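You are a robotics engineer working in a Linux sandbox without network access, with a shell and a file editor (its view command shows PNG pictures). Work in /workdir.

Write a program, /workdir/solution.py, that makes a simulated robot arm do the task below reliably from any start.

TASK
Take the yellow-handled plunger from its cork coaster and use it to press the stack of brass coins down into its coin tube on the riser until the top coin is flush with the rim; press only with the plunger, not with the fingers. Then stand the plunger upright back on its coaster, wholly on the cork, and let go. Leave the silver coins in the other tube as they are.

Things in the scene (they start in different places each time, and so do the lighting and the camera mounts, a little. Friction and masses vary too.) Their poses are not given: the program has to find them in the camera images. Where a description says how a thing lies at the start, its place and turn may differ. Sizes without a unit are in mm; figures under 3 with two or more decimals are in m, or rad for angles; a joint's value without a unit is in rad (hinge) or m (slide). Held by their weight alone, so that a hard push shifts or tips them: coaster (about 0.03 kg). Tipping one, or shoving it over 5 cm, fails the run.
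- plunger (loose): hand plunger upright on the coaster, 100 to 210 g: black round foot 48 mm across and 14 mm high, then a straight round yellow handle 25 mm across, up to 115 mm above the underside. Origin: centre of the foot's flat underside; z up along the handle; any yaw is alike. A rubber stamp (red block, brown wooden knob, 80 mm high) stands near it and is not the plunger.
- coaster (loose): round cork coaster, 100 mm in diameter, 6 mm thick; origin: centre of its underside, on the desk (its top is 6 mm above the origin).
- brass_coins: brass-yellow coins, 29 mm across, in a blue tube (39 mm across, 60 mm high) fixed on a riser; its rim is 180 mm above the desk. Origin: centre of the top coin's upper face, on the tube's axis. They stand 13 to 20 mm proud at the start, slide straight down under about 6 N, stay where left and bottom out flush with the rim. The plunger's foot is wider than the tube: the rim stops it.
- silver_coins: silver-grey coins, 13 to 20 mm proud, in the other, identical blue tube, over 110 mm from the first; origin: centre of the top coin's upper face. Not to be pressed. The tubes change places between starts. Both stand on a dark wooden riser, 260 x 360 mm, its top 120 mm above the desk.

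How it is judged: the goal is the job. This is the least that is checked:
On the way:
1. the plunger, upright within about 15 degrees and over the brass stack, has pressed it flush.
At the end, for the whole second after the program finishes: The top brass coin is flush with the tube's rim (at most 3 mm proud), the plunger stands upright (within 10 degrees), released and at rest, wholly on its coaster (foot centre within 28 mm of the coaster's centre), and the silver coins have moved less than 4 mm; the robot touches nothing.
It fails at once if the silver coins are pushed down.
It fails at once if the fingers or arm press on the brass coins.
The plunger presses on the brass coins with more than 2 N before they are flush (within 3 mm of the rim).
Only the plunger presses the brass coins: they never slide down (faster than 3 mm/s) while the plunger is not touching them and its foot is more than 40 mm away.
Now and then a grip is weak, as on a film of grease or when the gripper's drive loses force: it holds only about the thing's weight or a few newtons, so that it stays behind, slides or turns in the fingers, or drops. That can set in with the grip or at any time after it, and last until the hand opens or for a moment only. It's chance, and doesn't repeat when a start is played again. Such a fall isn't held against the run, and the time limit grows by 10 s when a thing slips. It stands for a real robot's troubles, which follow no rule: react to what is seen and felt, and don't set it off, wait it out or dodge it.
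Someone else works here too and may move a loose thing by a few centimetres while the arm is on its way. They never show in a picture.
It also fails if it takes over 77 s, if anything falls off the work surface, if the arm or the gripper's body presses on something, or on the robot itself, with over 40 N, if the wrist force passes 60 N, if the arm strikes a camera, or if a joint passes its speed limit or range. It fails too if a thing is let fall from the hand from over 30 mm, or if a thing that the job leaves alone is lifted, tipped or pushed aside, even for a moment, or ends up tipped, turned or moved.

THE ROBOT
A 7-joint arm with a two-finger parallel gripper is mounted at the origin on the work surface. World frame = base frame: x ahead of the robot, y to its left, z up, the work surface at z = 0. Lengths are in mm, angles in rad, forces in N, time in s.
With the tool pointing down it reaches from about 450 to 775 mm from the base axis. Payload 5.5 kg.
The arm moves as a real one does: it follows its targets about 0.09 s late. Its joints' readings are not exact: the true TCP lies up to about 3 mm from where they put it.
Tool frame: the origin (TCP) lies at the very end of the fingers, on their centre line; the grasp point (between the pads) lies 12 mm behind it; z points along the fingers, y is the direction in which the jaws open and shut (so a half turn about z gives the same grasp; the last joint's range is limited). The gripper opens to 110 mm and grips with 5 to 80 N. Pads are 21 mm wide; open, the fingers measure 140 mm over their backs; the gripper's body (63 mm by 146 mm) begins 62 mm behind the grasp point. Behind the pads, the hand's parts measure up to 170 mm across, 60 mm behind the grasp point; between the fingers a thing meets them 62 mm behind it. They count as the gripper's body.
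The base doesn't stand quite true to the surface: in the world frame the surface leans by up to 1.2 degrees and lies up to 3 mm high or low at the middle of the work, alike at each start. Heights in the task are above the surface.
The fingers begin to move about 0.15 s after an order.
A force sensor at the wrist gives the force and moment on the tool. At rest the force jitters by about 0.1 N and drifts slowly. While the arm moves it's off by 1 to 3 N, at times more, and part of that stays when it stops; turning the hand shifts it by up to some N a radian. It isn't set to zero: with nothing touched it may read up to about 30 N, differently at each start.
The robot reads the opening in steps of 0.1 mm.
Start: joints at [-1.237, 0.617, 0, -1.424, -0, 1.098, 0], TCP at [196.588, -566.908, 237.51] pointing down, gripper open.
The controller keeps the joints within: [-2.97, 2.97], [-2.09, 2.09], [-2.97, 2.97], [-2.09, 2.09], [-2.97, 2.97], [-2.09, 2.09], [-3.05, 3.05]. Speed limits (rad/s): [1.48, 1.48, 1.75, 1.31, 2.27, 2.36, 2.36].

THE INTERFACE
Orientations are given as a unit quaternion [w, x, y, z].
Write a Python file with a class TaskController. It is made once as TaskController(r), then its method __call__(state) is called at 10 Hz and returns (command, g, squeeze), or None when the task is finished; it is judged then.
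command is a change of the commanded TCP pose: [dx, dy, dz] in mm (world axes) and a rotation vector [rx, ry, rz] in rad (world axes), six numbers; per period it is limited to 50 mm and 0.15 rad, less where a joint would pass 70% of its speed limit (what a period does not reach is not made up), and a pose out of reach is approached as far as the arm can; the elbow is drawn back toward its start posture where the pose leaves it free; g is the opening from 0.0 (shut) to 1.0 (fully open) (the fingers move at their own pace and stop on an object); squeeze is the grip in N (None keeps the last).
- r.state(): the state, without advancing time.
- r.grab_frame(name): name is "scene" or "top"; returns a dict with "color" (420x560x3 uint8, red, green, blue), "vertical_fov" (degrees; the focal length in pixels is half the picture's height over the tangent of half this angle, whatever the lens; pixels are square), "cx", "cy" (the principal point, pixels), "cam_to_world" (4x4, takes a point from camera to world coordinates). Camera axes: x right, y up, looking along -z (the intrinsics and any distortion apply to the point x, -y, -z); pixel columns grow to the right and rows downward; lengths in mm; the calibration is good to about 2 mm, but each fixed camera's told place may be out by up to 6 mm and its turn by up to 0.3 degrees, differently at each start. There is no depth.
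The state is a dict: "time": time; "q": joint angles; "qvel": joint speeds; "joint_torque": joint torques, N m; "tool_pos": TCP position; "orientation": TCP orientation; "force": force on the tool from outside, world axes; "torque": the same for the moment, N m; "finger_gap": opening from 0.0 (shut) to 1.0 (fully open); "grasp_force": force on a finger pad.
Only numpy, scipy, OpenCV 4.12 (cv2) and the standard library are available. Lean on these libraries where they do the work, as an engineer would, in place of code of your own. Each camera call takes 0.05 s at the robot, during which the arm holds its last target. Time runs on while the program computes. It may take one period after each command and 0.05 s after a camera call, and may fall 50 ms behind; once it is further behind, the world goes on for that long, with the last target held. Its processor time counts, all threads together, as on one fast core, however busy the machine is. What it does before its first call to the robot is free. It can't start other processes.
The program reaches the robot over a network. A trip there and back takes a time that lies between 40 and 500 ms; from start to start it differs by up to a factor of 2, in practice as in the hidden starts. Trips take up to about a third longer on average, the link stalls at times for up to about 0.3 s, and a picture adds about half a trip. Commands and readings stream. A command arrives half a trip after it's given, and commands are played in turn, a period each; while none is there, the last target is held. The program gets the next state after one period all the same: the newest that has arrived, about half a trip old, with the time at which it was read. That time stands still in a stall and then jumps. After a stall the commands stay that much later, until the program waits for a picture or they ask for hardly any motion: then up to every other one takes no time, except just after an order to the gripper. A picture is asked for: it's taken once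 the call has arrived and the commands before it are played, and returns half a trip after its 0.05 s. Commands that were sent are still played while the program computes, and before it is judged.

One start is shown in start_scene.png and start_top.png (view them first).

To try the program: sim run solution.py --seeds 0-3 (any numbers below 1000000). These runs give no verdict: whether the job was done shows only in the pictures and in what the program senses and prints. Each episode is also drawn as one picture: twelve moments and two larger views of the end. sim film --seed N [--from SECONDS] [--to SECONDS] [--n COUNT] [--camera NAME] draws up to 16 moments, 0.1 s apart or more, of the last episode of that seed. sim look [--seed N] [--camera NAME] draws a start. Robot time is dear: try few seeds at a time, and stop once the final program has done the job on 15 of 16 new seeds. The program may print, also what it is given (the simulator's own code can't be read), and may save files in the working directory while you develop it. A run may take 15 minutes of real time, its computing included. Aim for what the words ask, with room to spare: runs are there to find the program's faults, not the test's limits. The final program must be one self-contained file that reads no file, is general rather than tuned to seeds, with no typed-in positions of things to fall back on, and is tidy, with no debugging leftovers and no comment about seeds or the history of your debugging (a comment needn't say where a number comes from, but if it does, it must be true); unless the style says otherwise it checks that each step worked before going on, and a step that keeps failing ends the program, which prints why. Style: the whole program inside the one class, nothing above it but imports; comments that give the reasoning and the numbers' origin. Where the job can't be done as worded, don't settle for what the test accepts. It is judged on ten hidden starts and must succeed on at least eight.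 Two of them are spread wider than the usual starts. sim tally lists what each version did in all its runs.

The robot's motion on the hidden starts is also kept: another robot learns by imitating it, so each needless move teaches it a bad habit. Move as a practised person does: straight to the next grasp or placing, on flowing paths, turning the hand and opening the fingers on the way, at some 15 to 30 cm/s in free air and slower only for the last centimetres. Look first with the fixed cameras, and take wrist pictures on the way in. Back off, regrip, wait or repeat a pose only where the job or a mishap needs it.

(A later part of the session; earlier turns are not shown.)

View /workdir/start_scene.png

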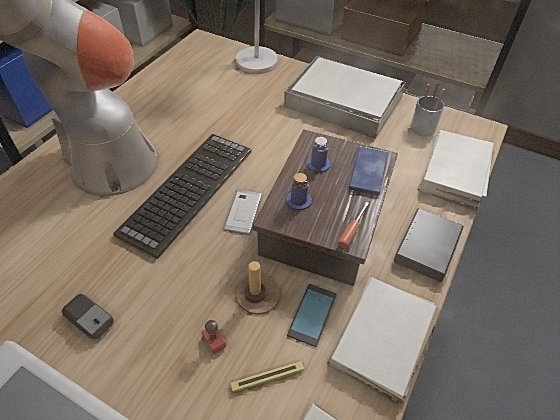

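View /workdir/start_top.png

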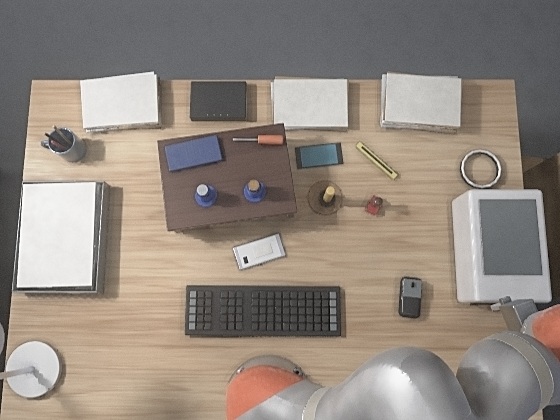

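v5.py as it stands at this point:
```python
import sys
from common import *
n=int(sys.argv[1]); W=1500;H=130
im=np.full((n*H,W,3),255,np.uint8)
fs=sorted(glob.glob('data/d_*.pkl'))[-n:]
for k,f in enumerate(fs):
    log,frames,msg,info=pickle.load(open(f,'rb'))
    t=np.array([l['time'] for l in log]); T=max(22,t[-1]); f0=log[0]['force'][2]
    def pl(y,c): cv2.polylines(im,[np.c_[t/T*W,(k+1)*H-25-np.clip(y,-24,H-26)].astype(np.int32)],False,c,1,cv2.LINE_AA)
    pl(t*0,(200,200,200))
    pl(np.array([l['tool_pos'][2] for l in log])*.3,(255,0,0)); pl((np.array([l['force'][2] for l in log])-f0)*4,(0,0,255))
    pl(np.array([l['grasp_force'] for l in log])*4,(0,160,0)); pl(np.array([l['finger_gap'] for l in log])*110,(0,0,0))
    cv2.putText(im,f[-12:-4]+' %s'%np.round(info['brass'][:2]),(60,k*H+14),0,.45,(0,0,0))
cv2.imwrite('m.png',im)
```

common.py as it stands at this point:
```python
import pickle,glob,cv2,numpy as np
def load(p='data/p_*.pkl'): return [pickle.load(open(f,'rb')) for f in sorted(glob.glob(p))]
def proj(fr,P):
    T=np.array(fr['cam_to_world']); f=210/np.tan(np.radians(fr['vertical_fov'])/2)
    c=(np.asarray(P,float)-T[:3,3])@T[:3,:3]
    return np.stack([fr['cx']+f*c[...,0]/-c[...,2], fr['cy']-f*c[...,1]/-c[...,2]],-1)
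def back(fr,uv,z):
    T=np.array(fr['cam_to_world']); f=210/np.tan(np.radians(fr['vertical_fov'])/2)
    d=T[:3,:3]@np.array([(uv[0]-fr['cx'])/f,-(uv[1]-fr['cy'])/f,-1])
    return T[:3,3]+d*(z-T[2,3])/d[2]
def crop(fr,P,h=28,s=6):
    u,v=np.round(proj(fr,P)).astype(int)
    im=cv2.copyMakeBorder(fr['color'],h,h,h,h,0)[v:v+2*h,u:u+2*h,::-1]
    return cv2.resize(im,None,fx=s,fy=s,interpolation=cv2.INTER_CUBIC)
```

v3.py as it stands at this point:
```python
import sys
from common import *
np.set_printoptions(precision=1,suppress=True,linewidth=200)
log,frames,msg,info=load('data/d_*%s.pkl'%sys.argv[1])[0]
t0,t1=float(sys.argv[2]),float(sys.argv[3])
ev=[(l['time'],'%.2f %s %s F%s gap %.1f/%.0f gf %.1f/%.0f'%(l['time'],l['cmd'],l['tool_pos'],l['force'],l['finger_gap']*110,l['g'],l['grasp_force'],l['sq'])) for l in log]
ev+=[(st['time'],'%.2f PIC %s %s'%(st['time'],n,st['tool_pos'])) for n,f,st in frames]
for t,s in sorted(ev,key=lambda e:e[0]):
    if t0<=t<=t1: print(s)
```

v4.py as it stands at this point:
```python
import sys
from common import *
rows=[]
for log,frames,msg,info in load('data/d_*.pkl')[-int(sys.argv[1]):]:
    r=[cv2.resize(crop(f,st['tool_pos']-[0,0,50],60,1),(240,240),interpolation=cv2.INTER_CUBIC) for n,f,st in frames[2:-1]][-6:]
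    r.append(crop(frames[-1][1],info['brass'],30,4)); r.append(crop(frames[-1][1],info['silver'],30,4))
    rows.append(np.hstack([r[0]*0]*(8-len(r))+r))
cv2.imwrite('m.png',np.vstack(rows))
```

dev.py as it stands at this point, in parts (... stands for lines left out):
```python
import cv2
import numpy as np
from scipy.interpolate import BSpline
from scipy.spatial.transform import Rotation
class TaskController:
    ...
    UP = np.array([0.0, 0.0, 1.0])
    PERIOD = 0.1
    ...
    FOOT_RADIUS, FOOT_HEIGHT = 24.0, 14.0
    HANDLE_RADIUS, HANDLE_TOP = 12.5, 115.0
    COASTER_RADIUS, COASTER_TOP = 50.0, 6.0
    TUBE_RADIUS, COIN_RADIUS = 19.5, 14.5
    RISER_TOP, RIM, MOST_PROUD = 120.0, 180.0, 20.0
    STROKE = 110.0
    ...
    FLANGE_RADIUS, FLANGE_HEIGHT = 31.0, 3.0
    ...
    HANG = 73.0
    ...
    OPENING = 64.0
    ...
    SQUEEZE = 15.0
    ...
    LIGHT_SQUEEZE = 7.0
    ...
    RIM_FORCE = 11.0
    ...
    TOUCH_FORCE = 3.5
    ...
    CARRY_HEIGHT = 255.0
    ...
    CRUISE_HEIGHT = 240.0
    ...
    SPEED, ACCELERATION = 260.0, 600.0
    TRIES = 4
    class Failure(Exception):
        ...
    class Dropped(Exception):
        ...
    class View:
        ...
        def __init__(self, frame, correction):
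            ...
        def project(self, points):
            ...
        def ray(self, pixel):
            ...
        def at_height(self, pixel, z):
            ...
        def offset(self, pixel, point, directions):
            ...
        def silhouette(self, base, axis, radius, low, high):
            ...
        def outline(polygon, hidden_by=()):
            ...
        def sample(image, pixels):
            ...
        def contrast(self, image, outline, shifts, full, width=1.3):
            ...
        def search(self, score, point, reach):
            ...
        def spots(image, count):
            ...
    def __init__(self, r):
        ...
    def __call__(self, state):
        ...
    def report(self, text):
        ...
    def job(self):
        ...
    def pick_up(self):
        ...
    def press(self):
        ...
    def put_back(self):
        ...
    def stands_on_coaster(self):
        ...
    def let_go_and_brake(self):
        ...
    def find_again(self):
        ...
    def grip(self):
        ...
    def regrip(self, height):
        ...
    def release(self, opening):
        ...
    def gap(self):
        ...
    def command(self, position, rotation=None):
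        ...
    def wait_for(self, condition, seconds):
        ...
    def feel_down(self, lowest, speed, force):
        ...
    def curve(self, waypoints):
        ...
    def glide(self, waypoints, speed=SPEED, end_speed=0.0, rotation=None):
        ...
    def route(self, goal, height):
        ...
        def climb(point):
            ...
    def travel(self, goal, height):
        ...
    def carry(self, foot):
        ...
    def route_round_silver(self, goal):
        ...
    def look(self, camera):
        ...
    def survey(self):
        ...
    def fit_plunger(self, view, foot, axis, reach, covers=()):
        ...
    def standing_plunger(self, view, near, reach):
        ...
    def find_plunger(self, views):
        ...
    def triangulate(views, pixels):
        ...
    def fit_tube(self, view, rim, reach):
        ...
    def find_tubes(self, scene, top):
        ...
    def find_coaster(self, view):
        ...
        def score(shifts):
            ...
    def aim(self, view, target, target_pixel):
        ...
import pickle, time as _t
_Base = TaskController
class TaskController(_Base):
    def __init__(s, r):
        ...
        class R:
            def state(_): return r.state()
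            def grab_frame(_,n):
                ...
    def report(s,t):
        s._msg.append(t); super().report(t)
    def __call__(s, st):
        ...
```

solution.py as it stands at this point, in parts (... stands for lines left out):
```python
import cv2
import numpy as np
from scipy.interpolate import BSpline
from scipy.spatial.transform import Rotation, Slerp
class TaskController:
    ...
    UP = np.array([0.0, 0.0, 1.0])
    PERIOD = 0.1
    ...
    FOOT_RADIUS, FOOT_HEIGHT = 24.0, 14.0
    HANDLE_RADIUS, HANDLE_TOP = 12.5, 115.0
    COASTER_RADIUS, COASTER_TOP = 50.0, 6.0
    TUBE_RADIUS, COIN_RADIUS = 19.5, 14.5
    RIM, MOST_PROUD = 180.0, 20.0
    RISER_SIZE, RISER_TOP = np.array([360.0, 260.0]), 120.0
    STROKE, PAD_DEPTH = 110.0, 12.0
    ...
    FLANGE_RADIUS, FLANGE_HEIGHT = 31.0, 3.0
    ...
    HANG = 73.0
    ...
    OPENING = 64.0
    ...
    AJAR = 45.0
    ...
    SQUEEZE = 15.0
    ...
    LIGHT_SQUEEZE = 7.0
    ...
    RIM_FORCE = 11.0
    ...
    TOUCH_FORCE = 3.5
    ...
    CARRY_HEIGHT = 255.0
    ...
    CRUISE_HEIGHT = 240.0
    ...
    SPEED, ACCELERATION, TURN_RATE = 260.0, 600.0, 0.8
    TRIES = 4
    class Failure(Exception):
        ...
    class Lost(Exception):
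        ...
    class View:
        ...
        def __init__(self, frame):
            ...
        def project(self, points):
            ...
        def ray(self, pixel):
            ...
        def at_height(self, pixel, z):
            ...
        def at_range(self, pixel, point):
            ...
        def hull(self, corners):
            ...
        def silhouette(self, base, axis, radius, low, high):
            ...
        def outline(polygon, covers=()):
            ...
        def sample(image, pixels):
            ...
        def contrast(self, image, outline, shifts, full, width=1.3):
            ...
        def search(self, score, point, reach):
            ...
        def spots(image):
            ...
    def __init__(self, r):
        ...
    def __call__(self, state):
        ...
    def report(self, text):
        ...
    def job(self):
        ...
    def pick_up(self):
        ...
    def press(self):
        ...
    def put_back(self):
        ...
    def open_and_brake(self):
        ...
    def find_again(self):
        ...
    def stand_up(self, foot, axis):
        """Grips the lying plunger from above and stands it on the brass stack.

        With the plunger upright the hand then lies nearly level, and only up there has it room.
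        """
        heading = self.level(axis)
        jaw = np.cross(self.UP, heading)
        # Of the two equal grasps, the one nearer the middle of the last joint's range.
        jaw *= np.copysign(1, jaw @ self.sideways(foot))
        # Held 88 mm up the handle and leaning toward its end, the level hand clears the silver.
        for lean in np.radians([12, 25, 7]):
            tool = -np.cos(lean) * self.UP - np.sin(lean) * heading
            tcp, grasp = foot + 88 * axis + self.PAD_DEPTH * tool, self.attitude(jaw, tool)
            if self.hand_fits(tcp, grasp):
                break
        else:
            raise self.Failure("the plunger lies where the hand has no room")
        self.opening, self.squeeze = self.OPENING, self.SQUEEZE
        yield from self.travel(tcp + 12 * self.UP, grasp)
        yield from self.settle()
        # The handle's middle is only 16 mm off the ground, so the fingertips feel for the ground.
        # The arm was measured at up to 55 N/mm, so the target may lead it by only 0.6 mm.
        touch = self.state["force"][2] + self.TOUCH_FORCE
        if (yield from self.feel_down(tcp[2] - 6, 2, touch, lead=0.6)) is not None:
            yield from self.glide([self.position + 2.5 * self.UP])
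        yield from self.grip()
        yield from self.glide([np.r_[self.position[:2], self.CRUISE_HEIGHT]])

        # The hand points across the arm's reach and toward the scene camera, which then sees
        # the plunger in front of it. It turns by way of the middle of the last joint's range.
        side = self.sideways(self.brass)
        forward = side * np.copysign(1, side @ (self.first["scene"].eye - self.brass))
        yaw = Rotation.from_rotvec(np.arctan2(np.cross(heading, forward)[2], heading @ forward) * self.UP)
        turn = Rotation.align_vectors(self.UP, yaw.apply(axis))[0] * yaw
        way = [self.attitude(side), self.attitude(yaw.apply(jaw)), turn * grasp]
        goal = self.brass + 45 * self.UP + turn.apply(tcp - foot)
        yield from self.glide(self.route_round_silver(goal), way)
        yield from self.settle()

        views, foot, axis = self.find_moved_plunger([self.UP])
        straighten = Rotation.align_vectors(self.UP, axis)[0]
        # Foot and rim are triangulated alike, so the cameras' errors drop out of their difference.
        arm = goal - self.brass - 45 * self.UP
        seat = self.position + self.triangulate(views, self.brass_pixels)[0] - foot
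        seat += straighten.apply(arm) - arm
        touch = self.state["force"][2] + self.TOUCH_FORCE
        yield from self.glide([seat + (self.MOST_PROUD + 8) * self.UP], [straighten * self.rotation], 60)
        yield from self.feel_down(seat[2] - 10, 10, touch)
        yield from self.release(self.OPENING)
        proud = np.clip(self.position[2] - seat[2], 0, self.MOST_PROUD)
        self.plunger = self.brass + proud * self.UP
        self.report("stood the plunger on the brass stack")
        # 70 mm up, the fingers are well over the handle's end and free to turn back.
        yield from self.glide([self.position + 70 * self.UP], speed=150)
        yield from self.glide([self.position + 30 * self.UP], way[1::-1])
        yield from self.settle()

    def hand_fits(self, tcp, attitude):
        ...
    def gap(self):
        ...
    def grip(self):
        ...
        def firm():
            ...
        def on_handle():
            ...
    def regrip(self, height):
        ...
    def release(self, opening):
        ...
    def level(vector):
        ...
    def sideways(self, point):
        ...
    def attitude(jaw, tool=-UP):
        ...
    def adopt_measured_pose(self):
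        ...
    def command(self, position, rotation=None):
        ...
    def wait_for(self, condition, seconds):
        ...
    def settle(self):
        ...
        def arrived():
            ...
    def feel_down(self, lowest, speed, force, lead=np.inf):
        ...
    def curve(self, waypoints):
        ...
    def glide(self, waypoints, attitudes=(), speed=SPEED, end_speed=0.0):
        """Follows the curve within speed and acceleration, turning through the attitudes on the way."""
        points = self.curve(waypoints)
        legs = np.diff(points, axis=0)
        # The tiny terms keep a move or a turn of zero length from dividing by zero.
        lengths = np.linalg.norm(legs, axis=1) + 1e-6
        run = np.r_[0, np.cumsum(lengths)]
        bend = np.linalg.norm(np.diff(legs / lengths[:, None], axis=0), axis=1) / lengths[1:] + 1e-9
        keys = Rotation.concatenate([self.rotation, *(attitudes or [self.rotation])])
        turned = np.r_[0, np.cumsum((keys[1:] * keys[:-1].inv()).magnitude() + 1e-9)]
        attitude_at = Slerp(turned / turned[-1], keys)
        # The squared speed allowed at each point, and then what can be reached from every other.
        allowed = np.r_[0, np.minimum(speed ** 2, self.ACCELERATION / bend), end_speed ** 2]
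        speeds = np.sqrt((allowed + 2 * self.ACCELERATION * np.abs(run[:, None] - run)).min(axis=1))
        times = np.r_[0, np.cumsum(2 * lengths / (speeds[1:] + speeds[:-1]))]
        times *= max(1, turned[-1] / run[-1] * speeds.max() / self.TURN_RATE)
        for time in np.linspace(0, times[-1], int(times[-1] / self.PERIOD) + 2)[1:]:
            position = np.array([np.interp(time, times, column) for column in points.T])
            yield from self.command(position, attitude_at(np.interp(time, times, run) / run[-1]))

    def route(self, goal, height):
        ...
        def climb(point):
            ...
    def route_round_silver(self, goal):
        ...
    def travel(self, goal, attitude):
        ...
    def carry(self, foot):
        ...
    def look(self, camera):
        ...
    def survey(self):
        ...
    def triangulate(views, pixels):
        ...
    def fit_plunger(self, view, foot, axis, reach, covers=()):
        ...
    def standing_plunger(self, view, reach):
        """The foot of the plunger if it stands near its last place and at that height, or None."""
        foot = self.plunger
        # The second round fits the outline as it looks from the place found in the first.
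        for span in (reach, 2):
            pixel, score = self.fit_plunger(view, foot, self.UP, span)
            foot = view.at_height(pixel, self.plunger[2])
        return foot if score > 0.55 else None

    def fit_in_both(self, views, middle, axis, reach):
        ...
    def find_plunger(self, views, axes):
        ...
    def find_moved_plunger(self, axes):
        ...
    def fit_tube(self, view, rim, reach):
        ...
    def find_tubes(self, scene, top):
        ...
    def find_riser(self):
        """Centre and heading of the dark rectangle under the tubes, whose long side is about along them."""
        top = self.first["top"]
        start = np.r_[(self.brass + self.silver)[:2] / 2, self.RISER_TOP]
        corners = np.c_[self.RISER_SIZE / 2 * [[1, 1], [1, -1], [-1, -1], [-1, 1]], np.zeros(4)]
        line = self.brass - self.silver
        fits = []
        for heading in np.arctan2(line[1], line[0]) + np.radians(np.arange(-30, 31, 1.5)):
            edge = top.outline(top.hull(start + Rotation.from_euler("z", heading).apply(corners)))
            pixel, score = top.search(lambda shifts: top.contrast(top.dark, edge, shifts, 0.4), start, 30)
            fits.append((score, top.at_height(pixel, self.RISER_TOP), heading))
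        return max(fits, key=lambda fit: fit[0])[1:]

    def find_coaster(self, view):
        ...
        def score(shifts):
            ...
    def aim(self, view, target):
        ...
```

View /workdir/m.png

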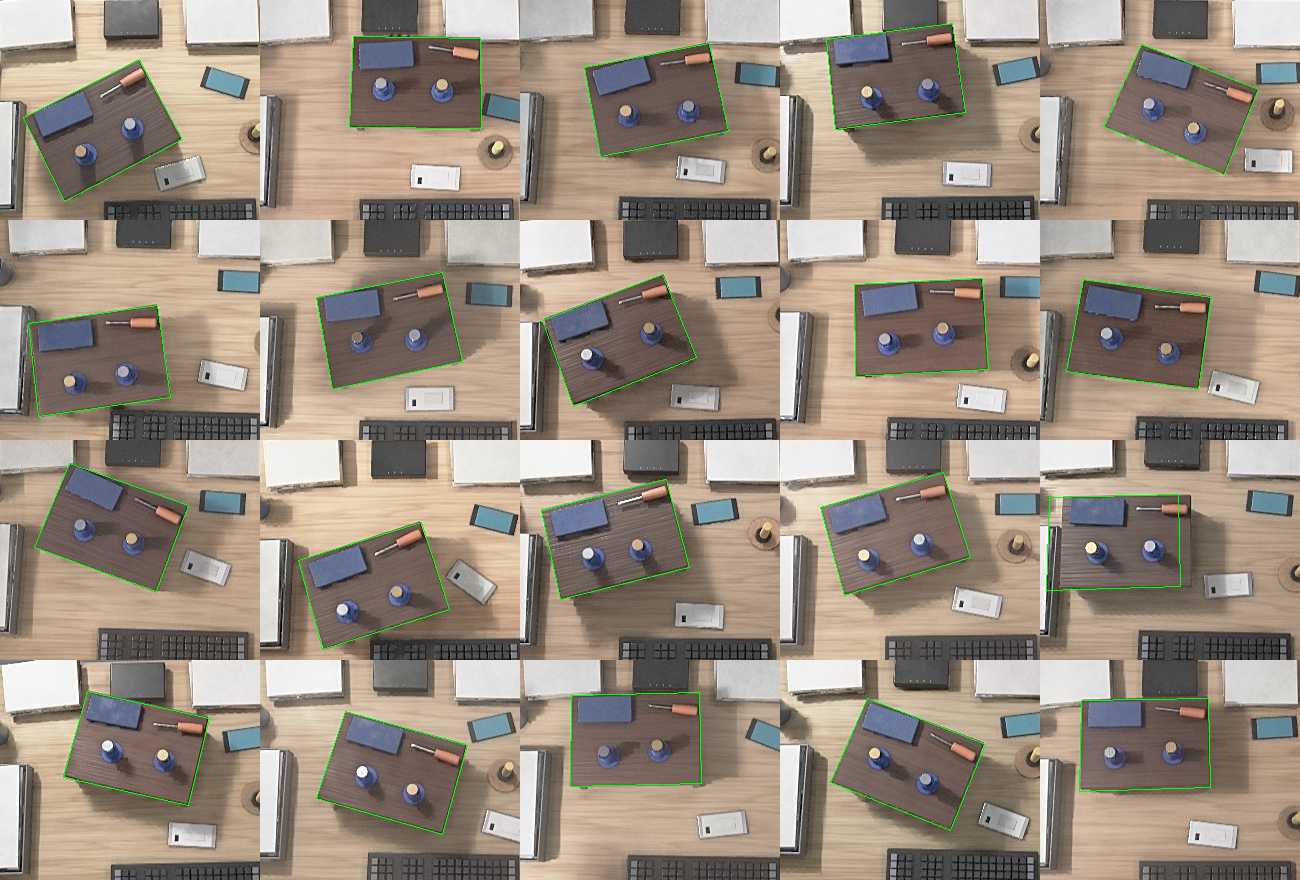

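```bash
cd /workdir; python3 - <<'E'
s=open('solution.py').read()
def rep(a,b):
    global s
    assert s.count(a)==1,a
    s=s.replace(a,b)
rep("""            pixel, score = top.search(lambda shifts: top.contrast(top.dark, edge, shifts, 0.4), start, 30)
""","""            # Its own shadow is dark too, but keeps the desk's warmer colour.
            pixel, score = top.search(lambda shifts: top.contrast(top.dark, edge, shifts, 0.4)
                                      + top.contrast(top.blue, edge, shifts, 0.1), start, 30)
""")
rep("""        return foot if score > 0.55 else None""","""        # In trial pictures it scored over 0.8, and under 0.2 where it was gone.
        return foot if score > 0.45 else None""")
open('solution.py','w').write(s)
E
python3 t5.py >/dev/null; (cat solution.py wrap.txt; sed 's/FRAC/0.25/' drop.txt) > dev.py
cat > run.sh <<'E'
sim run $1 --seeds $2 | grep -v -e printed | sed 's/(forces.*limit)//'
E
sh run.sh dev.py 9
```

View /workdir/m.png

```text
seed 9: ran (51.72 s, 1.07 s of it while the program computed)
  peaks : {'wrist_N': 31.77, 'joint_speed': 0.5}
      0.5 s  plunger at [ 625. -235.    6.], brass at [551. 155. 179.], silver at [485. 318. 179.]
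    drop at [ 605.36024331 -130.98674357  319.37574802]
    drop at [ 600.64373269 -106.08918093  323.84612653]
    drop at [595.87962572 -80.94036617 326.51132424]
      7.0 s  the plunger has left the fingers
     12.0 s  found the plunger at [ 525. -112.   22.], tilted by 99 degrees
     27.9 s  stood the plunger on the brass stack
     42.2 s  foot seen +0.6 mm aside and -1.8 mm up
     44.1 s  pressed flush: hard stop +2.2 mm from the rim as seen
     47.3 s  foot seen +1.8 mm aside and -6.8 mm up
     50.0 s  the plunger stands 0 mm from the coaster's centre
     50.0 s  done
    min grip ratio 0.00 51162120.pkl
seed 9 drawn, picture: /workdir/pics/film_41_9.png
1 run
```

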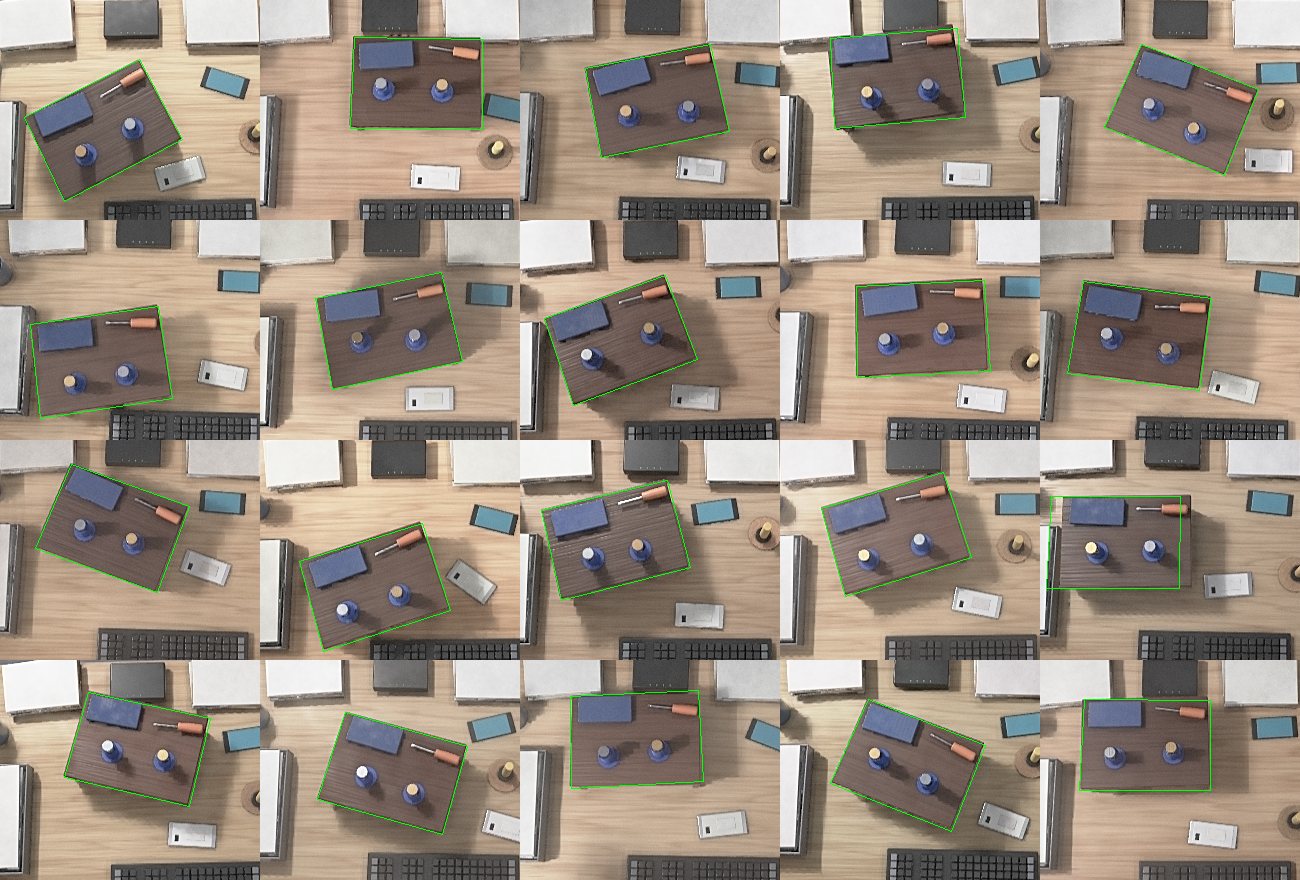

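```bash
cd /workdir; sim film --seed 9 --from 14 --to 41 --n 16 --camera scene; python3 v5.py 1; cat > t6.py <<'E'
from common import load
from solution import *
for i,d in enumerate(load()):
    class R:
        def grab_frame(s,n): return d[n+'0']
        def state(s): return d['st']
    c=TaskController(R()); c.report=lambda t:0; c(d['st']); ce,h=c.find_riser(); l=c.brass-c.silver
    print(np.round(Rotation.from_euler('z',-h).apply((c.brass+c.silver)/2-ce)[:2]),round(np.degrees(h-np.arctan2(l[1],l[0]))),end='; ')
E
python3 t6.py; python3 v3.py 51162120 15 21 | awk 'NR%2==0'; ls -t pics | head -1
```

```text
picture: /workdir/pics/part_1_9.png
[-2. 41.] -2; [-11. -20.] 1; [ 2. 40.] 8; [-8. 51.] -3; [ -7. -42.] 8; [-0. 47.] -1; [ 3. 30.] 10; [ -1. -20.] -3; [-15. -28.] -8; [  8. -28.] 8; [  1. -31.] -4; [ -9. -46.] 0; [ -1. -41.] 4; [14. 52.] 1; [-34.  25.] -1; [  8. -22.] -3; [  2. -34.] 4; [ -5. -43.] -4; [ 6. 20.] 6; [ -3. -31.] -4; part_1_9.png
Traceback (most recent call last):
  File "/workdir/v5.py", line 7, in <module>
    log,frames,msg,info=pickle.load(open(f,'rb'))
                        ~~~~~~~~~~~^^^^^^^^^^^^^^
ModuleNotFoundError: No module named 'program'
Traceback (most recent call last):
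  File "/workdir/v3.py", line 4, in <module>
    log,frames,msg,info=load('data/d_*%s.pkl'%sys.argv[1])[0]
                        ~~~~^^^^^^^^^^^^^^^^^^^^^^^^^^^^^^
  File "/workdir/common.py", line 2, in load
    def load(p='data/p_*.pkl'): return [pickle.load(open(f,'rb')) for f in sorted(glob.glob(p))]
                                        ~~~~~~~~~~~^^^^^^^^^^^^^^
ModuleNotFoundError: No module named 'program'
```

```bash
cd /workdir; sed -i 's/s._msg.append(t)/s._msg.append(str(t))/' wrap.txt; cat > program.py <<'E'
class TaskController:
    class Lost(Exception): pass
E
python3 v5.py 1; python3 v3.py 51162120 15 21 | awk 'NR%2==0'
```

View /workdir/pics/part_1_9.png

View /workdir/m.png

```text
15.16 [ 445.1 -138.2  132.5] [ 439.7 -148.3  232.1] F[-2.8 -2.3 -4.2] gap 64.0/64 gf 0.0/15
15.38 [ 445.1 -138.2   81.2] [ 445.1 -138.8  178.2] F[-4.  -1.9 -7.3] gap 64.0/64 gf 0.0/15
15.58 [ 445.1 -138.2   35.6] [ 445.3 -138.4  124.8] F[-5.2 -1.8 -4. ] gap 64.0/64 gf 0.0/15
15.78 [ 445.1 -138.2   12.3] [ 445.3 -138.4   73.8] F[-5.8 -3.2 -4.2] gap 64.0/64 gf 0.0/15
15.97 [ 445.1 -138.2    9.4] [ 445.  -138.3   34.3] F[-5.3 -2.3 -7.1] gap 64.0/64 gf 0.0/15
16.18 [ 445.1 -138.2    9.4] [ 444.9 -138.2   12.2] F[-4.4 -2.  -6.9] gap 64.0/64 gf 0.0/15
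16.37 [ 445.1 -138.2    9. ] [ 445.  -138.2    9.3] F[-4.2 -2.3 -5.6] gap 64.0/64 gf 0.0/15
16.58 [ 445.1 -138.2    8.7] [ 445.1 -138.2    9.3] F[-4.2 -2.2 -5.6] gap 64.0/64 gf 0.0/15
16.78 [ 445.1 -138.2    8.3] [ 445.1 -138.2    8.9] F[-4.5 -2.4 -5.4] gap 64.0/64 gf 0.0/15
16.98 [ 445.1 -138.2    8. ] [ 445.1 -138.2    8.6] F[-4.3 -2.5 -5.6] gap 64.0/64 gf 0.1/15
17.16 [ 445.1 -138.2    7.7] [ 445.1 -138.3    8.3] F[-6.  -2.9  0.1] gap 64.0/64 gf 2.9/15
17.38 [ 445.1 -138.2   10.2] [ 445.1 -138.2    8.1] F[-8.8 -1.1 10.6] gap 64.0/64 gf 8.1/15
17.57 [ 445.1 -138.2   10.2] [ 445.1 -138.2    8.2] F[-7.4 -1.9  3.5] gap 64.0/0 gf 4.6/15
17.77 [ 445.1 -138.2   10.2] [ 445.1 -138.2   10.1] F[-4.1 -2.5 -5. ] gap 64.0/0 gf 0.0/15
17.98 [ 445.1 -138.2   12.9] [ 445.1 -138.2   10.2] F[-4.  -1.4 -5.5] gap 25.0/0 gf 14.5/15
18.18 [ 445.1 -138.2   34.1] [ 445.1 -138.2   10.2] F[-4.  -1.8 -5.3] gap 25.0/0 gf 14.5/15
18.38 [ 445.1 -138.2   76.2] [ 444.9 -138.2   15. ] F[-4.8 -2.5 -7.2] gap 24.8/0 gf 14.6/15
18.58 [ 445.1 -138.2  125.1] [ 445.  -138.1   38.5] F[-3.7 -2.  -7.2] gap 24.5/0 gf 14.9/15
18.78 [ 445.1 -138.2  174. ] [ 445.2 -138.3   81.5] F[-4.4 -4.4 -7. ] gap 24.5/0 gf 14.9/15
18.98 [ 445.1 -138.2  216.1] [ 445.3 -138.4  128.3] F[-5.  -1.3 -6.2] gap 24.5/0 gf 14.9/15
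19.17 [ 445.1 -138.2  237.3] [ 445.2 -138.5  175. ] F[-7.2 -4.2 -6.7] gap 24.5/0 gf 14.9/15
19.38 [ 445.1 -138.2  240.9] [ 445.2 -138.4  218.5] F[-4.3 -3.1 -5.2] gap 24.5/0 gf 14.9/15
19.58 [ 445.1 -138.2  242.9] [ 445.2 -138.3  237.4] F[-4.2 -3.1 -6.3] gap 24.5/0 gf 14.9/15
19.79 [ 445.2 -137.9  247.9] [ 445.  -138.2  241.1] F[-4.1 -2.  -7. ] gap 24.5/0 gf 14.9/15
19.98 [ 445.6 -137.   255.4] [ 445.  -138.1  243.4] F[-4.8 -2.1 -7. ] gap 24.5/0 gf 14.9/15
20.18 [ 446.4 -134.8  265.2] [ 445.1 -137.8  248.3] F[-3.4 -1.9 -7.2] gap 24.5/0 gf 14.9/15
20.39 [ 448.2 -130.3  276.7] [ 445.6 -136.7  256.7] F[-4.  -1.2 -6.7] gap 24.5/0 gf 14.9/15
20.58 [ 450.7 -123.6  287.5] [ 446.7 -134.3  266.3] F[-3.8 -1.4 -7.3] gap 24.5/0 gf 14.9/15
20.78 [ 454.2 -114.7  297.2] [ 448.4 -129.6  277.8] F[-4.6 -2.5 -8. ] gap 24.5/0 gf 14.9/15
20.86 [ 458.6 -103.3  305.8] [ 449.3 -127.3  281.9] F[-4.1 -1.8 -7. ] gap 24.5/0 gf 14.9/15
```

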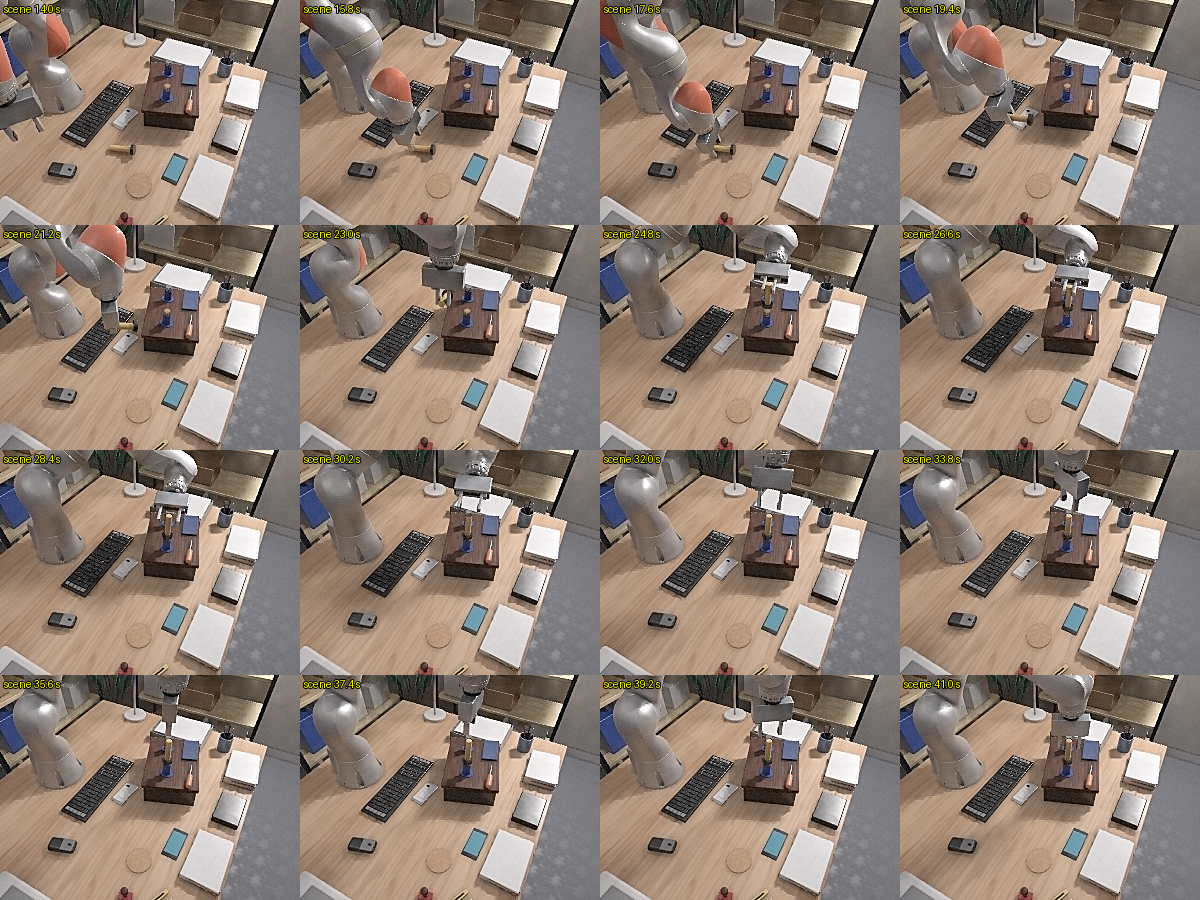

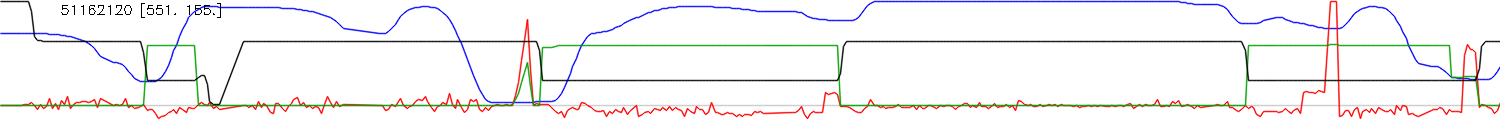

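```bash
cd /workdir; python3 - <<'E'
s=open('solution.py').read()
def rep(a,b):
    global s
    assert s.count(a)==1,a
    s=s.replace(a,b)
rep("""        yield from self.travel(tcp + 12 * self.UP, grasp)
""","""        # The ground was met up to 11 mm higher than the cameras put it.
        yield from self.travel(tcp + 19 * self.UP, grasp)
""")
rep("self.feel_down(tcp[2] - 6, 2, touch, lead=0.6)","self.feel_down(tcp[2] - 2, 3, touch, lead=0.7)")
rep("so the target may lead it by only 0.6 mm.","so a lead of 0.7 mm keeps the touch under 40 N.")
rep("""        allowed = np.r_[0, np.minimum(speed ** 2, self.ACCELERATION / bend), end_speed ** 2]
        speeds = np.sqrt((allowed + 2 * self.ACCELERATION * np.abs(run[:, None] - run)).min(axis=1))
        times = np.r_[0, np.cumsum(2 * lengths / (speeds[1:] + speeds[:-1]))]
        times *= max(1, turned[-1] / run[-1] * speeds.max() / self.TURN_RATE)
""","""        allowed = np.r_[0, np.minimum(speed ** 2, acceleration / bend), end_speed ** 2]
        speeds = np.sqrt((allowed + 2 * acceleration * np.abs(run[:, None] - run)).min(axis=1))
        times = np.r_[0, np.cumsum(2 * lengths / (speeds[1:] + speeds[:-1]))]
""")
rep("""        attitude_at = Slerp(turned / turned[-1], keys)
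""","""        attitude_at = Slerp(turned / turned[-1], keys)
        # A wide turn on a short way sets the pace, and takes half a second to get up to it.
        pace = self.TURN_RATE * run[-1] / turned[-1]
        speed, acceleration = min(speed, pace), min(self.ACCELERATION, 2 * pace)
""")
rep("""        line = self.brass - self.silver
        fits = []
        for heading in np.arctan2(line[1], line[0]) + np.radians(np.arange(-30, 31, 1.5)):
""","""        line = self.level(self.brass - self.silver)
        lengthwise = top.project(start + line) - top.project(start)
        lengthwise /= np.linalg.norm(lengthwise)
        fits = []
        for heading in np.arctan2(line[1], line[0]) + np.radians(np.arange(-21, 22, 1.5)):
""")
rep("""            # Its own shadow is dark too, but keeps the desk's warmer colour.
""","""            # Its shadow is dark too, but keeps the desk's warmer colour. Lengthwise the tubes
            # stand about its middle, which tells its ends from the edges of things beside it.
""")
rep("""+ top.contrast(top.blue, edge, shifts, 0.1), start, 30)""","""+ top.contrast(top.blue, edge, shifts, 0.1)
                                      - 0.02 * np.abs(shifts @ lengthwise), start, 30)""")
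open('solution.py','w').write(s)
E
python3 t6.py; echo
cat > inj.txt <<'E'

_Base2=TaskController
class TaskController(_Base2):
    # mishap chosen per run from a queue of files
    _n=0; _done=False; _mode=None
    def survey(s):
        super().survey()
        import os
        for f in sorted(os.listdir('/workdir/q')):
            try: os.remove('/workdir/q/'+f); s._mode=f.split('_')[1:]; break
            except OSError: pass
        print('MODE',s._mode); s._p0=s.plunger.copy()
        if s._mode[0]=='moved':
            d=np.array([float(s._mode[1]),float(s._mode[2]),0]); s.plunger=s.plunger+d; s.coaster=s.coaster+d
    def grip(s):
        if s._mode[0]=='slid' and not s._done:
            s._done=True; yield from s.glide([s.position+[0,0,30]])
        yield from super().grip()
    def __call__(s, st):
        c=super().__call__(st); m=s._mode
        if c is None or not s.holding or s._done: return c
        frac=(s.position[1]-s._p0[1])/(s.brass[1]-s._p0[1])
        if m[0]=='out' and frac>float(m[1]) or m[0]=='back' and s.flush and frac<float(m[1]) or m[0] in('out','back') and s._n:
            s._n+=1; s._done=s._n>=3
            return c[0],30/110,c[2]
        if m[0]=='weak' and frac>.9 and s.position[2]<s.brass[2]+s.HANG+9:
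            s._n=1; return c[0],26/110,c[2]
        return c
    def regrip(s,h):
        s._done=True
        yield from super().regrip(h)
E
cat solution.py wrap.txt inj.txt > dev.py; mkdir -p q; rm -f q/*; touch q/1_weak q/2_slid q/3_moved_-30_-25 q/4_out_0.75; sh run.sh dev.py 20-23
```

```text
[-2. 41.] -2; [ -3. -19.] 3; [ 2. 40.] 8; [-6. 51.] -3; [ -7. -42.] 7; [-1. 47.] -1; [ 5. 29.] 10; [  0. -21.] -3; [ -8. -28.] -8; [  8. -27.] 8; [  3. -31.] -4; [ -9. -46.] 0; [ -2. -41.] 4; [12. 52.] 1; [-1. 25.] -1; [  8. -22.] -3; [  1. -33.] 4; [ -1. -42.] -6; [ 4. 21.] 6; [ -1. -33.] -3; 
seed 20: ran (22.38 s, 0.1 s of it while the program computed)
  peaks : {'wrist_N': 29.81, 'joint_speed': 0.3}
      0.8 s  plunger at [ 496. -251.    6.], brass at [487. 202. 176.], silver at [547.  85. 177.]
    MODE ['slid']
      9.2 s  foot seen -0.1 mm aside and -27.8 mm up
     12.0 s  pressed flush: hard stop -3.1 mm from the rim as seen
     12.0 s  the handle has slid too far down for the way back
     17.2 s  foot seen -2.9 mm aside and -5.5 mm up
     20.5 s  the plunger stands 0 mm from the coaster's centre
     20.5 s  done
    min grip ratio 0.98 39441797.pkl
seed 21: ran (17.05 s, 0.68 s of it while the program computed)
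  peaks : {'wrist_N': 2.8, 'joint_speed': 0.56}
      0.7 s  plunger at [ 513. -197.    6.], brass at [540. 326. 178.], silver at [543. 176. 179.]
    MODE ['out', '0.75']
      8.6 s  the plunger has left the fingers
     14.9 s  found the plunger at [360. 224.  19.], tilted by 101 degrees
     14.9 s  stopped: the plunger lies where the hand has no room
    min grip ratio 0.00 39587867.pkl
seed 22: ran (22.38 s, 0.12 s of it while the program computed)
  peaks : {'wrist_N': 27.06, 'joint_speed': 0.4}
      0.8 s  plunger at [ 599. -304.    6.], brass at [451. 287. 176.], silver at [518. 124. 177.]
    MODE ['moved', '-30', '-25']
      3.7 s  the plunger has moved by 39 mm
     10.1 s  foot seen -1.7 mm aside and +6.2 mm up
     12.9 s  pressed flush: hard stop -2.4 mm from the rim as seen
     17.3 s  foot seen -3.2 mm aside and +10.2 mm up
     20.4 s  the plunger stands 1 mm from the coaster's centre
     20.4 s  done
    min grip ratio 0.99 50581235.pkl
seed 23: ran (26.38 s, 0.11 s of it while the program computed)
  peaks : {'wrist_N': 27.92, 'joint_speed': 0.3}
      0.5 s  plunger at [ 471. -309.    6.], brass at [495. 290. 176.], silver at [498. 136. 177.]
    MODE ['weak']
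      8.6 s  foot seen -1.6 mm aside and +5.3 mm up
     12.2 s  the handle slid while pressing
     15.0 s  foot seen -2.8 mm aside and -1.7 mm up
     17.6 s  pressed flush: hard stop -2.7 mm from the rim as seen
     21.9 s  foot seen -4.8 mm aside and +2.1 mm up
     24.7 s  the plunger stands 3 mm from the coaster's centre
     24.7 s  done
    min grip ratio 0.00 36041224.pkl
seed 20 drawn, picture: /workdir/pics/film_45_20.png
seed 21 drawn, picture: /workdir/pics/film_45_21.png
seed 22 drawn, picture: /workdir/pics/film_45_22.png
seed 23 drawn, picture: /workdir/pics/film_45_23.png
4 run
```

View /workdir/pics/film_45_21.png

```bash
cd /workdir; python3 v4.py 4; python3 v3.py 50581235 10 14; python3 v3.py 50581235 17 20
```

View /workdir/m.png

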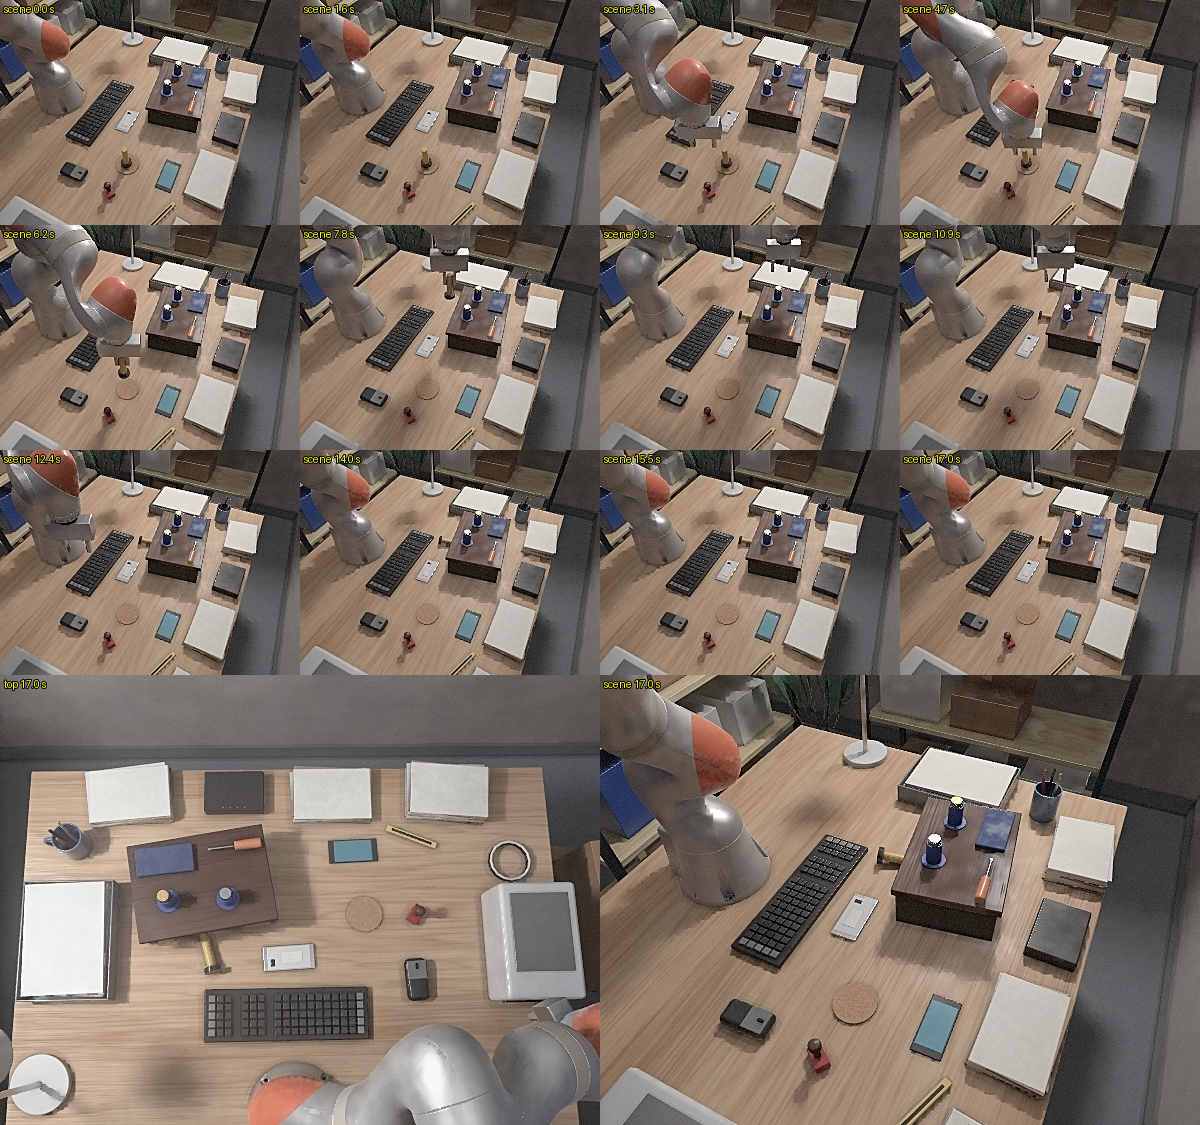

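```text
10.05 PIC scene [450.8 287.  289. ]
10.18 [451.6 287.4 280. ] [450.9 287.  289.1] F[ -3.   -8.2 -15.6] gap 24.6/0 gf 14.8/15
10.22 [452.2 287.7 272. ] [450.8 287.  289.1] F[ -3.2  -8.2 -15.6] gap 24.6/0 gf 14.8/15
10.38 [452.5 287.8 268. ] [450.9 287.  289. ] F[ -3.3  -8.3 -15.7] gap 24.6/0 gf 14.8/15
10.47 [452.5 287.8 266. ] [450.9 287.1 288.5] F[ -3.2  -8.  -15.1] gap 24.6/0 gf 14.8/15
10.56 [452.5 287.8 264. ] [451.2 287.2 286.3] F[ -3.5  -8.2 -14.5] gap 24.6/0 gf 14.8/15
10.67 [452.5 287.8 262. ] [451.6 287.4 279.4] F[ -4.   -8.3 -15.7] gap 24.6/0 gf 14.8/15
10.75 [452.5 287.8 260. ] [452.  287.6 273.2] F[ -3.6  -8.4 -16.6] gap 24.6/0 gf 14.8/15
10.87 [452.5 287.8 258. ] [452.3 287.7 268.1] F[ -3.8  -8.  -16.3] gap 24.6/0 gf 14.8/15
10.97 [452.5 287.8 256. ] [452.4 287.8 265.8] F[ -3.7  -8.6 -16. ] gap 24.6/0 gf 14.8/15
11.07 [452.5 287.8 254. ] [452.4 287.8 263.8] F[ -2.9  -7.7 -15.7] gap 24.6/0 gf 14.8/15
11.18 [452.5 287.8 252. ] [452.4 287.8 261.6] F[ -3.1  -8.1 -15.7] gap 24.6/0 gf 14.8/15
11.25 [452.5 287.8 250. ] [452.5 287.8 260.3] F[ -2.9  -8.6 -10.3] gap 24.6/0 gf 14.8/15
11.36 [452.5 287.8 248. ] [452.5 287.8 258.1] F[ -3.4  -8.3 -10.4] gap 24.6/0 gf 14.8/15
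11.47 [452.5 287.8 246. ] [452.5 287.8 255.8] F[ -3.1  -8.9 -11.1] gap 24.6/0 gf 14.8/15
11.57 [452.5 287.8 245.3] [452.5 287.8 253.8] F[ -3.   -8.7 -11.2] gap 24.6/0 gf 14.8/15
11.62 [452.5 287.8 244.6] [452.5 287.8 252.8] F[ -3.6  -8.7 -10.9] gap 24.6/0 gf 14.8/15
11.74 [452.5 287.8 243.9] [452.5 287.8 250.5] F[ -3.   -8.7 -10.9] gap 24.6/0 gf 14.8/15
11.88 [452.5 287.8 243.2] [452.5 287.8 247.8] F[ -3.   -9.2 -10.4] gap 24.6/0 gf 14.8/15
11.93 [452.5 287.8 242.5] [452.5 287.8 246.8] F[ -3.3  -8.7 -10.7] gap 24.6/0 gf 14.8/15
12.07 [452.5 287.8 241.8] [452.5 287.8 245.3] F[ -3.5  -9.1 -11. ] gap 24.6/0 gf 14.8/15
12.13 [452.5 287.8 241.1] [452.5 287.8 244.9] F[ -3.4  -8.9 -10.8] gap 24.6/0 gf 14.8/15
12.27 [452.5 287.8 240.4] [452.5 287.8 243.9] F[ -3.3  -9.  -11.2] gap 24.6/0 gf 14.8/15
12.36 [452.5 287.8 239.7] [452.5 287.8 243.3] F[ -3.5  -9.  -11. ] gap 24.6/0 gf 14.8/15
12.47 [452.5 287.8 239. ] [452.5 287.8 242.5] F[ -3.7  -9.  -10.8] gap 24.6/0 gf 14.8/15
12.53 [452.5 287.8 238.3] [452.5 287.8 242.1] F[ -3.5  -9.  -10.8] gap 24.6/0 gf 14.8/15
12.64 [452.5 287.8 237.6] [452.7 287.8 241.4] F[-0.9 -8.6 -5.1] gap 24.6/0 gf 14.9/15
12.78 [452.5 287.8 236.9] [453.1 288.  241. ] F[ 1.3 -9.4  7. ] gap 24.6/0 gf 15.0/15
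12.88 [452.5 287.7 240.7] [453.4 288.  240.6] F[  0.6 -10.4  12.9] gap 24.6/0 gf 15.0/15
12.97 [452.4 287.4 248.9] [453.3 288.1 239.9] F[ 0.3 -9.2 12.1] gap 24.6/0 gf 15.0/15
13.06 [452.3 285.5 263.7] [453.3 288.1 239.3] F[-0.3 -8.5 11.8] gap 24.6/0 gf 15.0/15
13.15 [451.7 279.6 283.5] [453.3 288.2 238.7] F[-0.5 -8.1 12.6] gap 24.6/0 gf 15.0/15
13.26 [450.7 269.  301.1] [453.2 288.2 238.4] F[-0.4 -6.5 -7.9] gap 24.6/0 gf 15.0/15
13.37 [449.3 254.3 314.1] [452.4 287.6 241.7] F[ -4.   -8.1 -17.1] gap 24.6/0 gf 15.0/15
13.46 [447.5 234.6 323.1] [452.3 287.1 249.4] F[ -4.2  -8.2 -17.5] gap 24.6/0 gf 15.0/15
13.56 [445.1 209.7 327.6] [452.1 285.  263.8] F[ -3.5  -6.8 -18. ] gap 24.6/0 gf 15.0/15
13.66 [443.2 183.8 328. ] [451.7 279.2 282.5] F[ -3.1  -7.1 -15.2] gap 24.6/0 gf 15.0/15
13.75 [443.6 157.8 328. ] [450.9 269.9 298.6] F[ -3.3  -5.3 -14.6] gap 24.6/0 gf 15.0/15
13.86 [445.7 131.9 328. ] [449.4 254.2 313.1] F[ -3.5  -4.5 -15.2] gap 24.6/0 gf 15.0/15
13.95 [449.1 106.1 328. ] [447.8 236.4 321.6] F[ -3.   -5.8 -13.4] gap 24.6/0 gf 15.0/15
17.29 PIC scene [ 568.7 -328.6  128.9]
17.39 [ 575.9 -322.4  122.4] [ 568.8 -328.6  128.9] F[ -3.3  -8.3 -15.6] gap 24.6/0 gf 15.0/15
17.48 [ 582.8 -316.4  115. ] [ 568.7 -328.6  128.9] F[ -3.3  -8.3 -15.7] gap 24.6/0 gf 15.0/15
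17.57 [ 589.2 -310.9  106.7] [ 568.8 -328.6  128.9] F[ -3.3  -8.3 -15.5] gap 24.6/0 gf 15.0/15
17.69 [ 594.6 -306.1   97.4] [ 569.6 -328.   128.3] F[ -3.   -8.7 -15.4] gap 24.6/0 gf 15.0/15
17.80 [ 598.6 -302.6   87. ] [ 572.8 -325.3  125.3] F[ -3.4  -8.9 -14.4] gap 24.6/0 gf 15.0/15
17.90 [ 600.3 -301.2   77.6] [ 578.2 -320.6  119.9] F[ -3.4  -9.4 -14.7] gap 24.6/0 gf 15.0/15
17.99 [ 600.4 -301.    73.8] [ 584.2 -315.3  113.1] F[ -4.   -7.9 -16.7] gap 24.6/0 gf 15.0/15
18.05 [ 600.4 -301.    72.8] [ 587.8 -312.   108.3] F[ -4.2  -8.4 -15.8] gap 24.6/0 gf 15.0/7
18.15 [ 600.4 -301.    71.8] [ 593.4 -307.1   99.2] F[ -4.3  -8.1 -15.2] gap 24.6/0 gf 15.0/7
18.28 [ 600.4 -301.    70.8] [ 598.6 -302.5   85.8] F[ -3.3  -7.  -16.5] gap 24.6/0 gf 15.0/7
18.38 [ 600.4 -301.    69.8] [ 599.9 -301.2   78. ] F[ -2.4  -7.5 -17.8] gap 24.6/0 gf 15.0/7
18.48 [ 600.4 -301.    68.8] [ 600.3 -301.    74.3] F[-6.3 -7.9 -2.1] gap 24.7/0 gf 7.0/7
18.60 [ 600.4 -301.    68.8] [ 600.4 -301.2   72.9] F[-6.9 -8.4 -1.2] gap 24.7/64 gf 7.0/7
18.66 [ 600.4 -301.    68.8] [ 600.5 -301.3   72.3] F[-7.  -8.9 -1.9] gap 24.7/64 gf 7.0/7
18.79 [ 600.4 -301.    68.8] [ 600.5 -301.4   71. ] F[-6.6 -9.3 -1. ] gap 24.7/64 gf 7.0/7
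18.88 [ 600.4 -301.    68.8] [ 600.5 -301.4   70.1] F[-7.  -9.6 -1.5] gap 24.7/64 gf 7.0/7
18.90 [ 600.4 -301.    68.8] [ 600.5 -301.4   70. ] F[-6.7 -9.8 -1.7] gap 24.7/64 gf 7.0/7
19.10 [ 600.4 -301.    71.5] [ 600.5 -301.2   69. ] F[ -3.1  -8.4 -14.2] gap 36.2/64 gf 0.0/7
19.19 [ 600.4 -301.    79.9] [ 600.4 -301.    68.8] F[ -3.3  -8.1 -13.8] gap 59.2/64 gf 0.0/7
19.29 [ 600.4 -301.    93.7] [ 600.4 -301.    68.8] F[ -3.3  -8.1 -14. ] gap 63.4/64 gf 0.0/7
19.39 [ 600.4 -301.   112.4] [ 600.4 -301.    68.8] F[ -3.3  -8.2 -13.9] gap 63.9/64 gf 0.0/7
19.49 [ 600.4 -301.   131. ] [ 600.4 -301.    68.8] F[ -3.3  -8.2 -13.9] gap 64.0/64 gf 0.0/7
19.58 [ 600.4 -301.   144.9] [ 600.3 -301.    69.4] F[ -3.8  -7.8 -14.4] gap 64.0/64 gf 0.0/7
19.68 [ 600.4 -301.   153.2] [ 600.3 -301.    73.1] F[ -3.8  -8.4 -14.8] gap 64.0/64 gf 0.0/7
19.77 [ 600.4 -301.   156. ] [ 600.3 -301.    80.2] F[ -4.   -7.5 -16.1] gap 64.0/64 gf 0.0/7
19.90 [ 600.4 -301.   156. ] [ 600.3 -301.    99.5] F[ -2.5  -7.8 -14.6] gap 64.0/64 gf 0.0/7
Traceback (most recent call last):
  File "/workdir/v4.py", line 5, in <module>
    r=[cv2.resize(crop(f,st['tool_pos']-[0,0,50],60,1),(240,240),interpolation=cv2.INTER_CUBIC) for n,f,st in frames[2:-1]][-6:]
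                  ~~~~^^^^^^^^^^^^^^^^^^^^^^^^^^^^^^^^
  File "/workdir/common.py", line 14, in crop
    return cv2.resize(im,None,fx=s,fy=s,interpolation=cv2.INTER_CUBIC)
           ~~~~~~~~~~^^^^^^^^^^^^^^^^^^^^^^^^^^^^^^^^^^^^^^^^^^^^^^^^^
cv2.error: OpenCV(4.12.0) /io/opencv/modules/imgproc/src/resize.cpp:4208: error: (-215:Assertion failed) !ssize.empty() in function 'resize'
```

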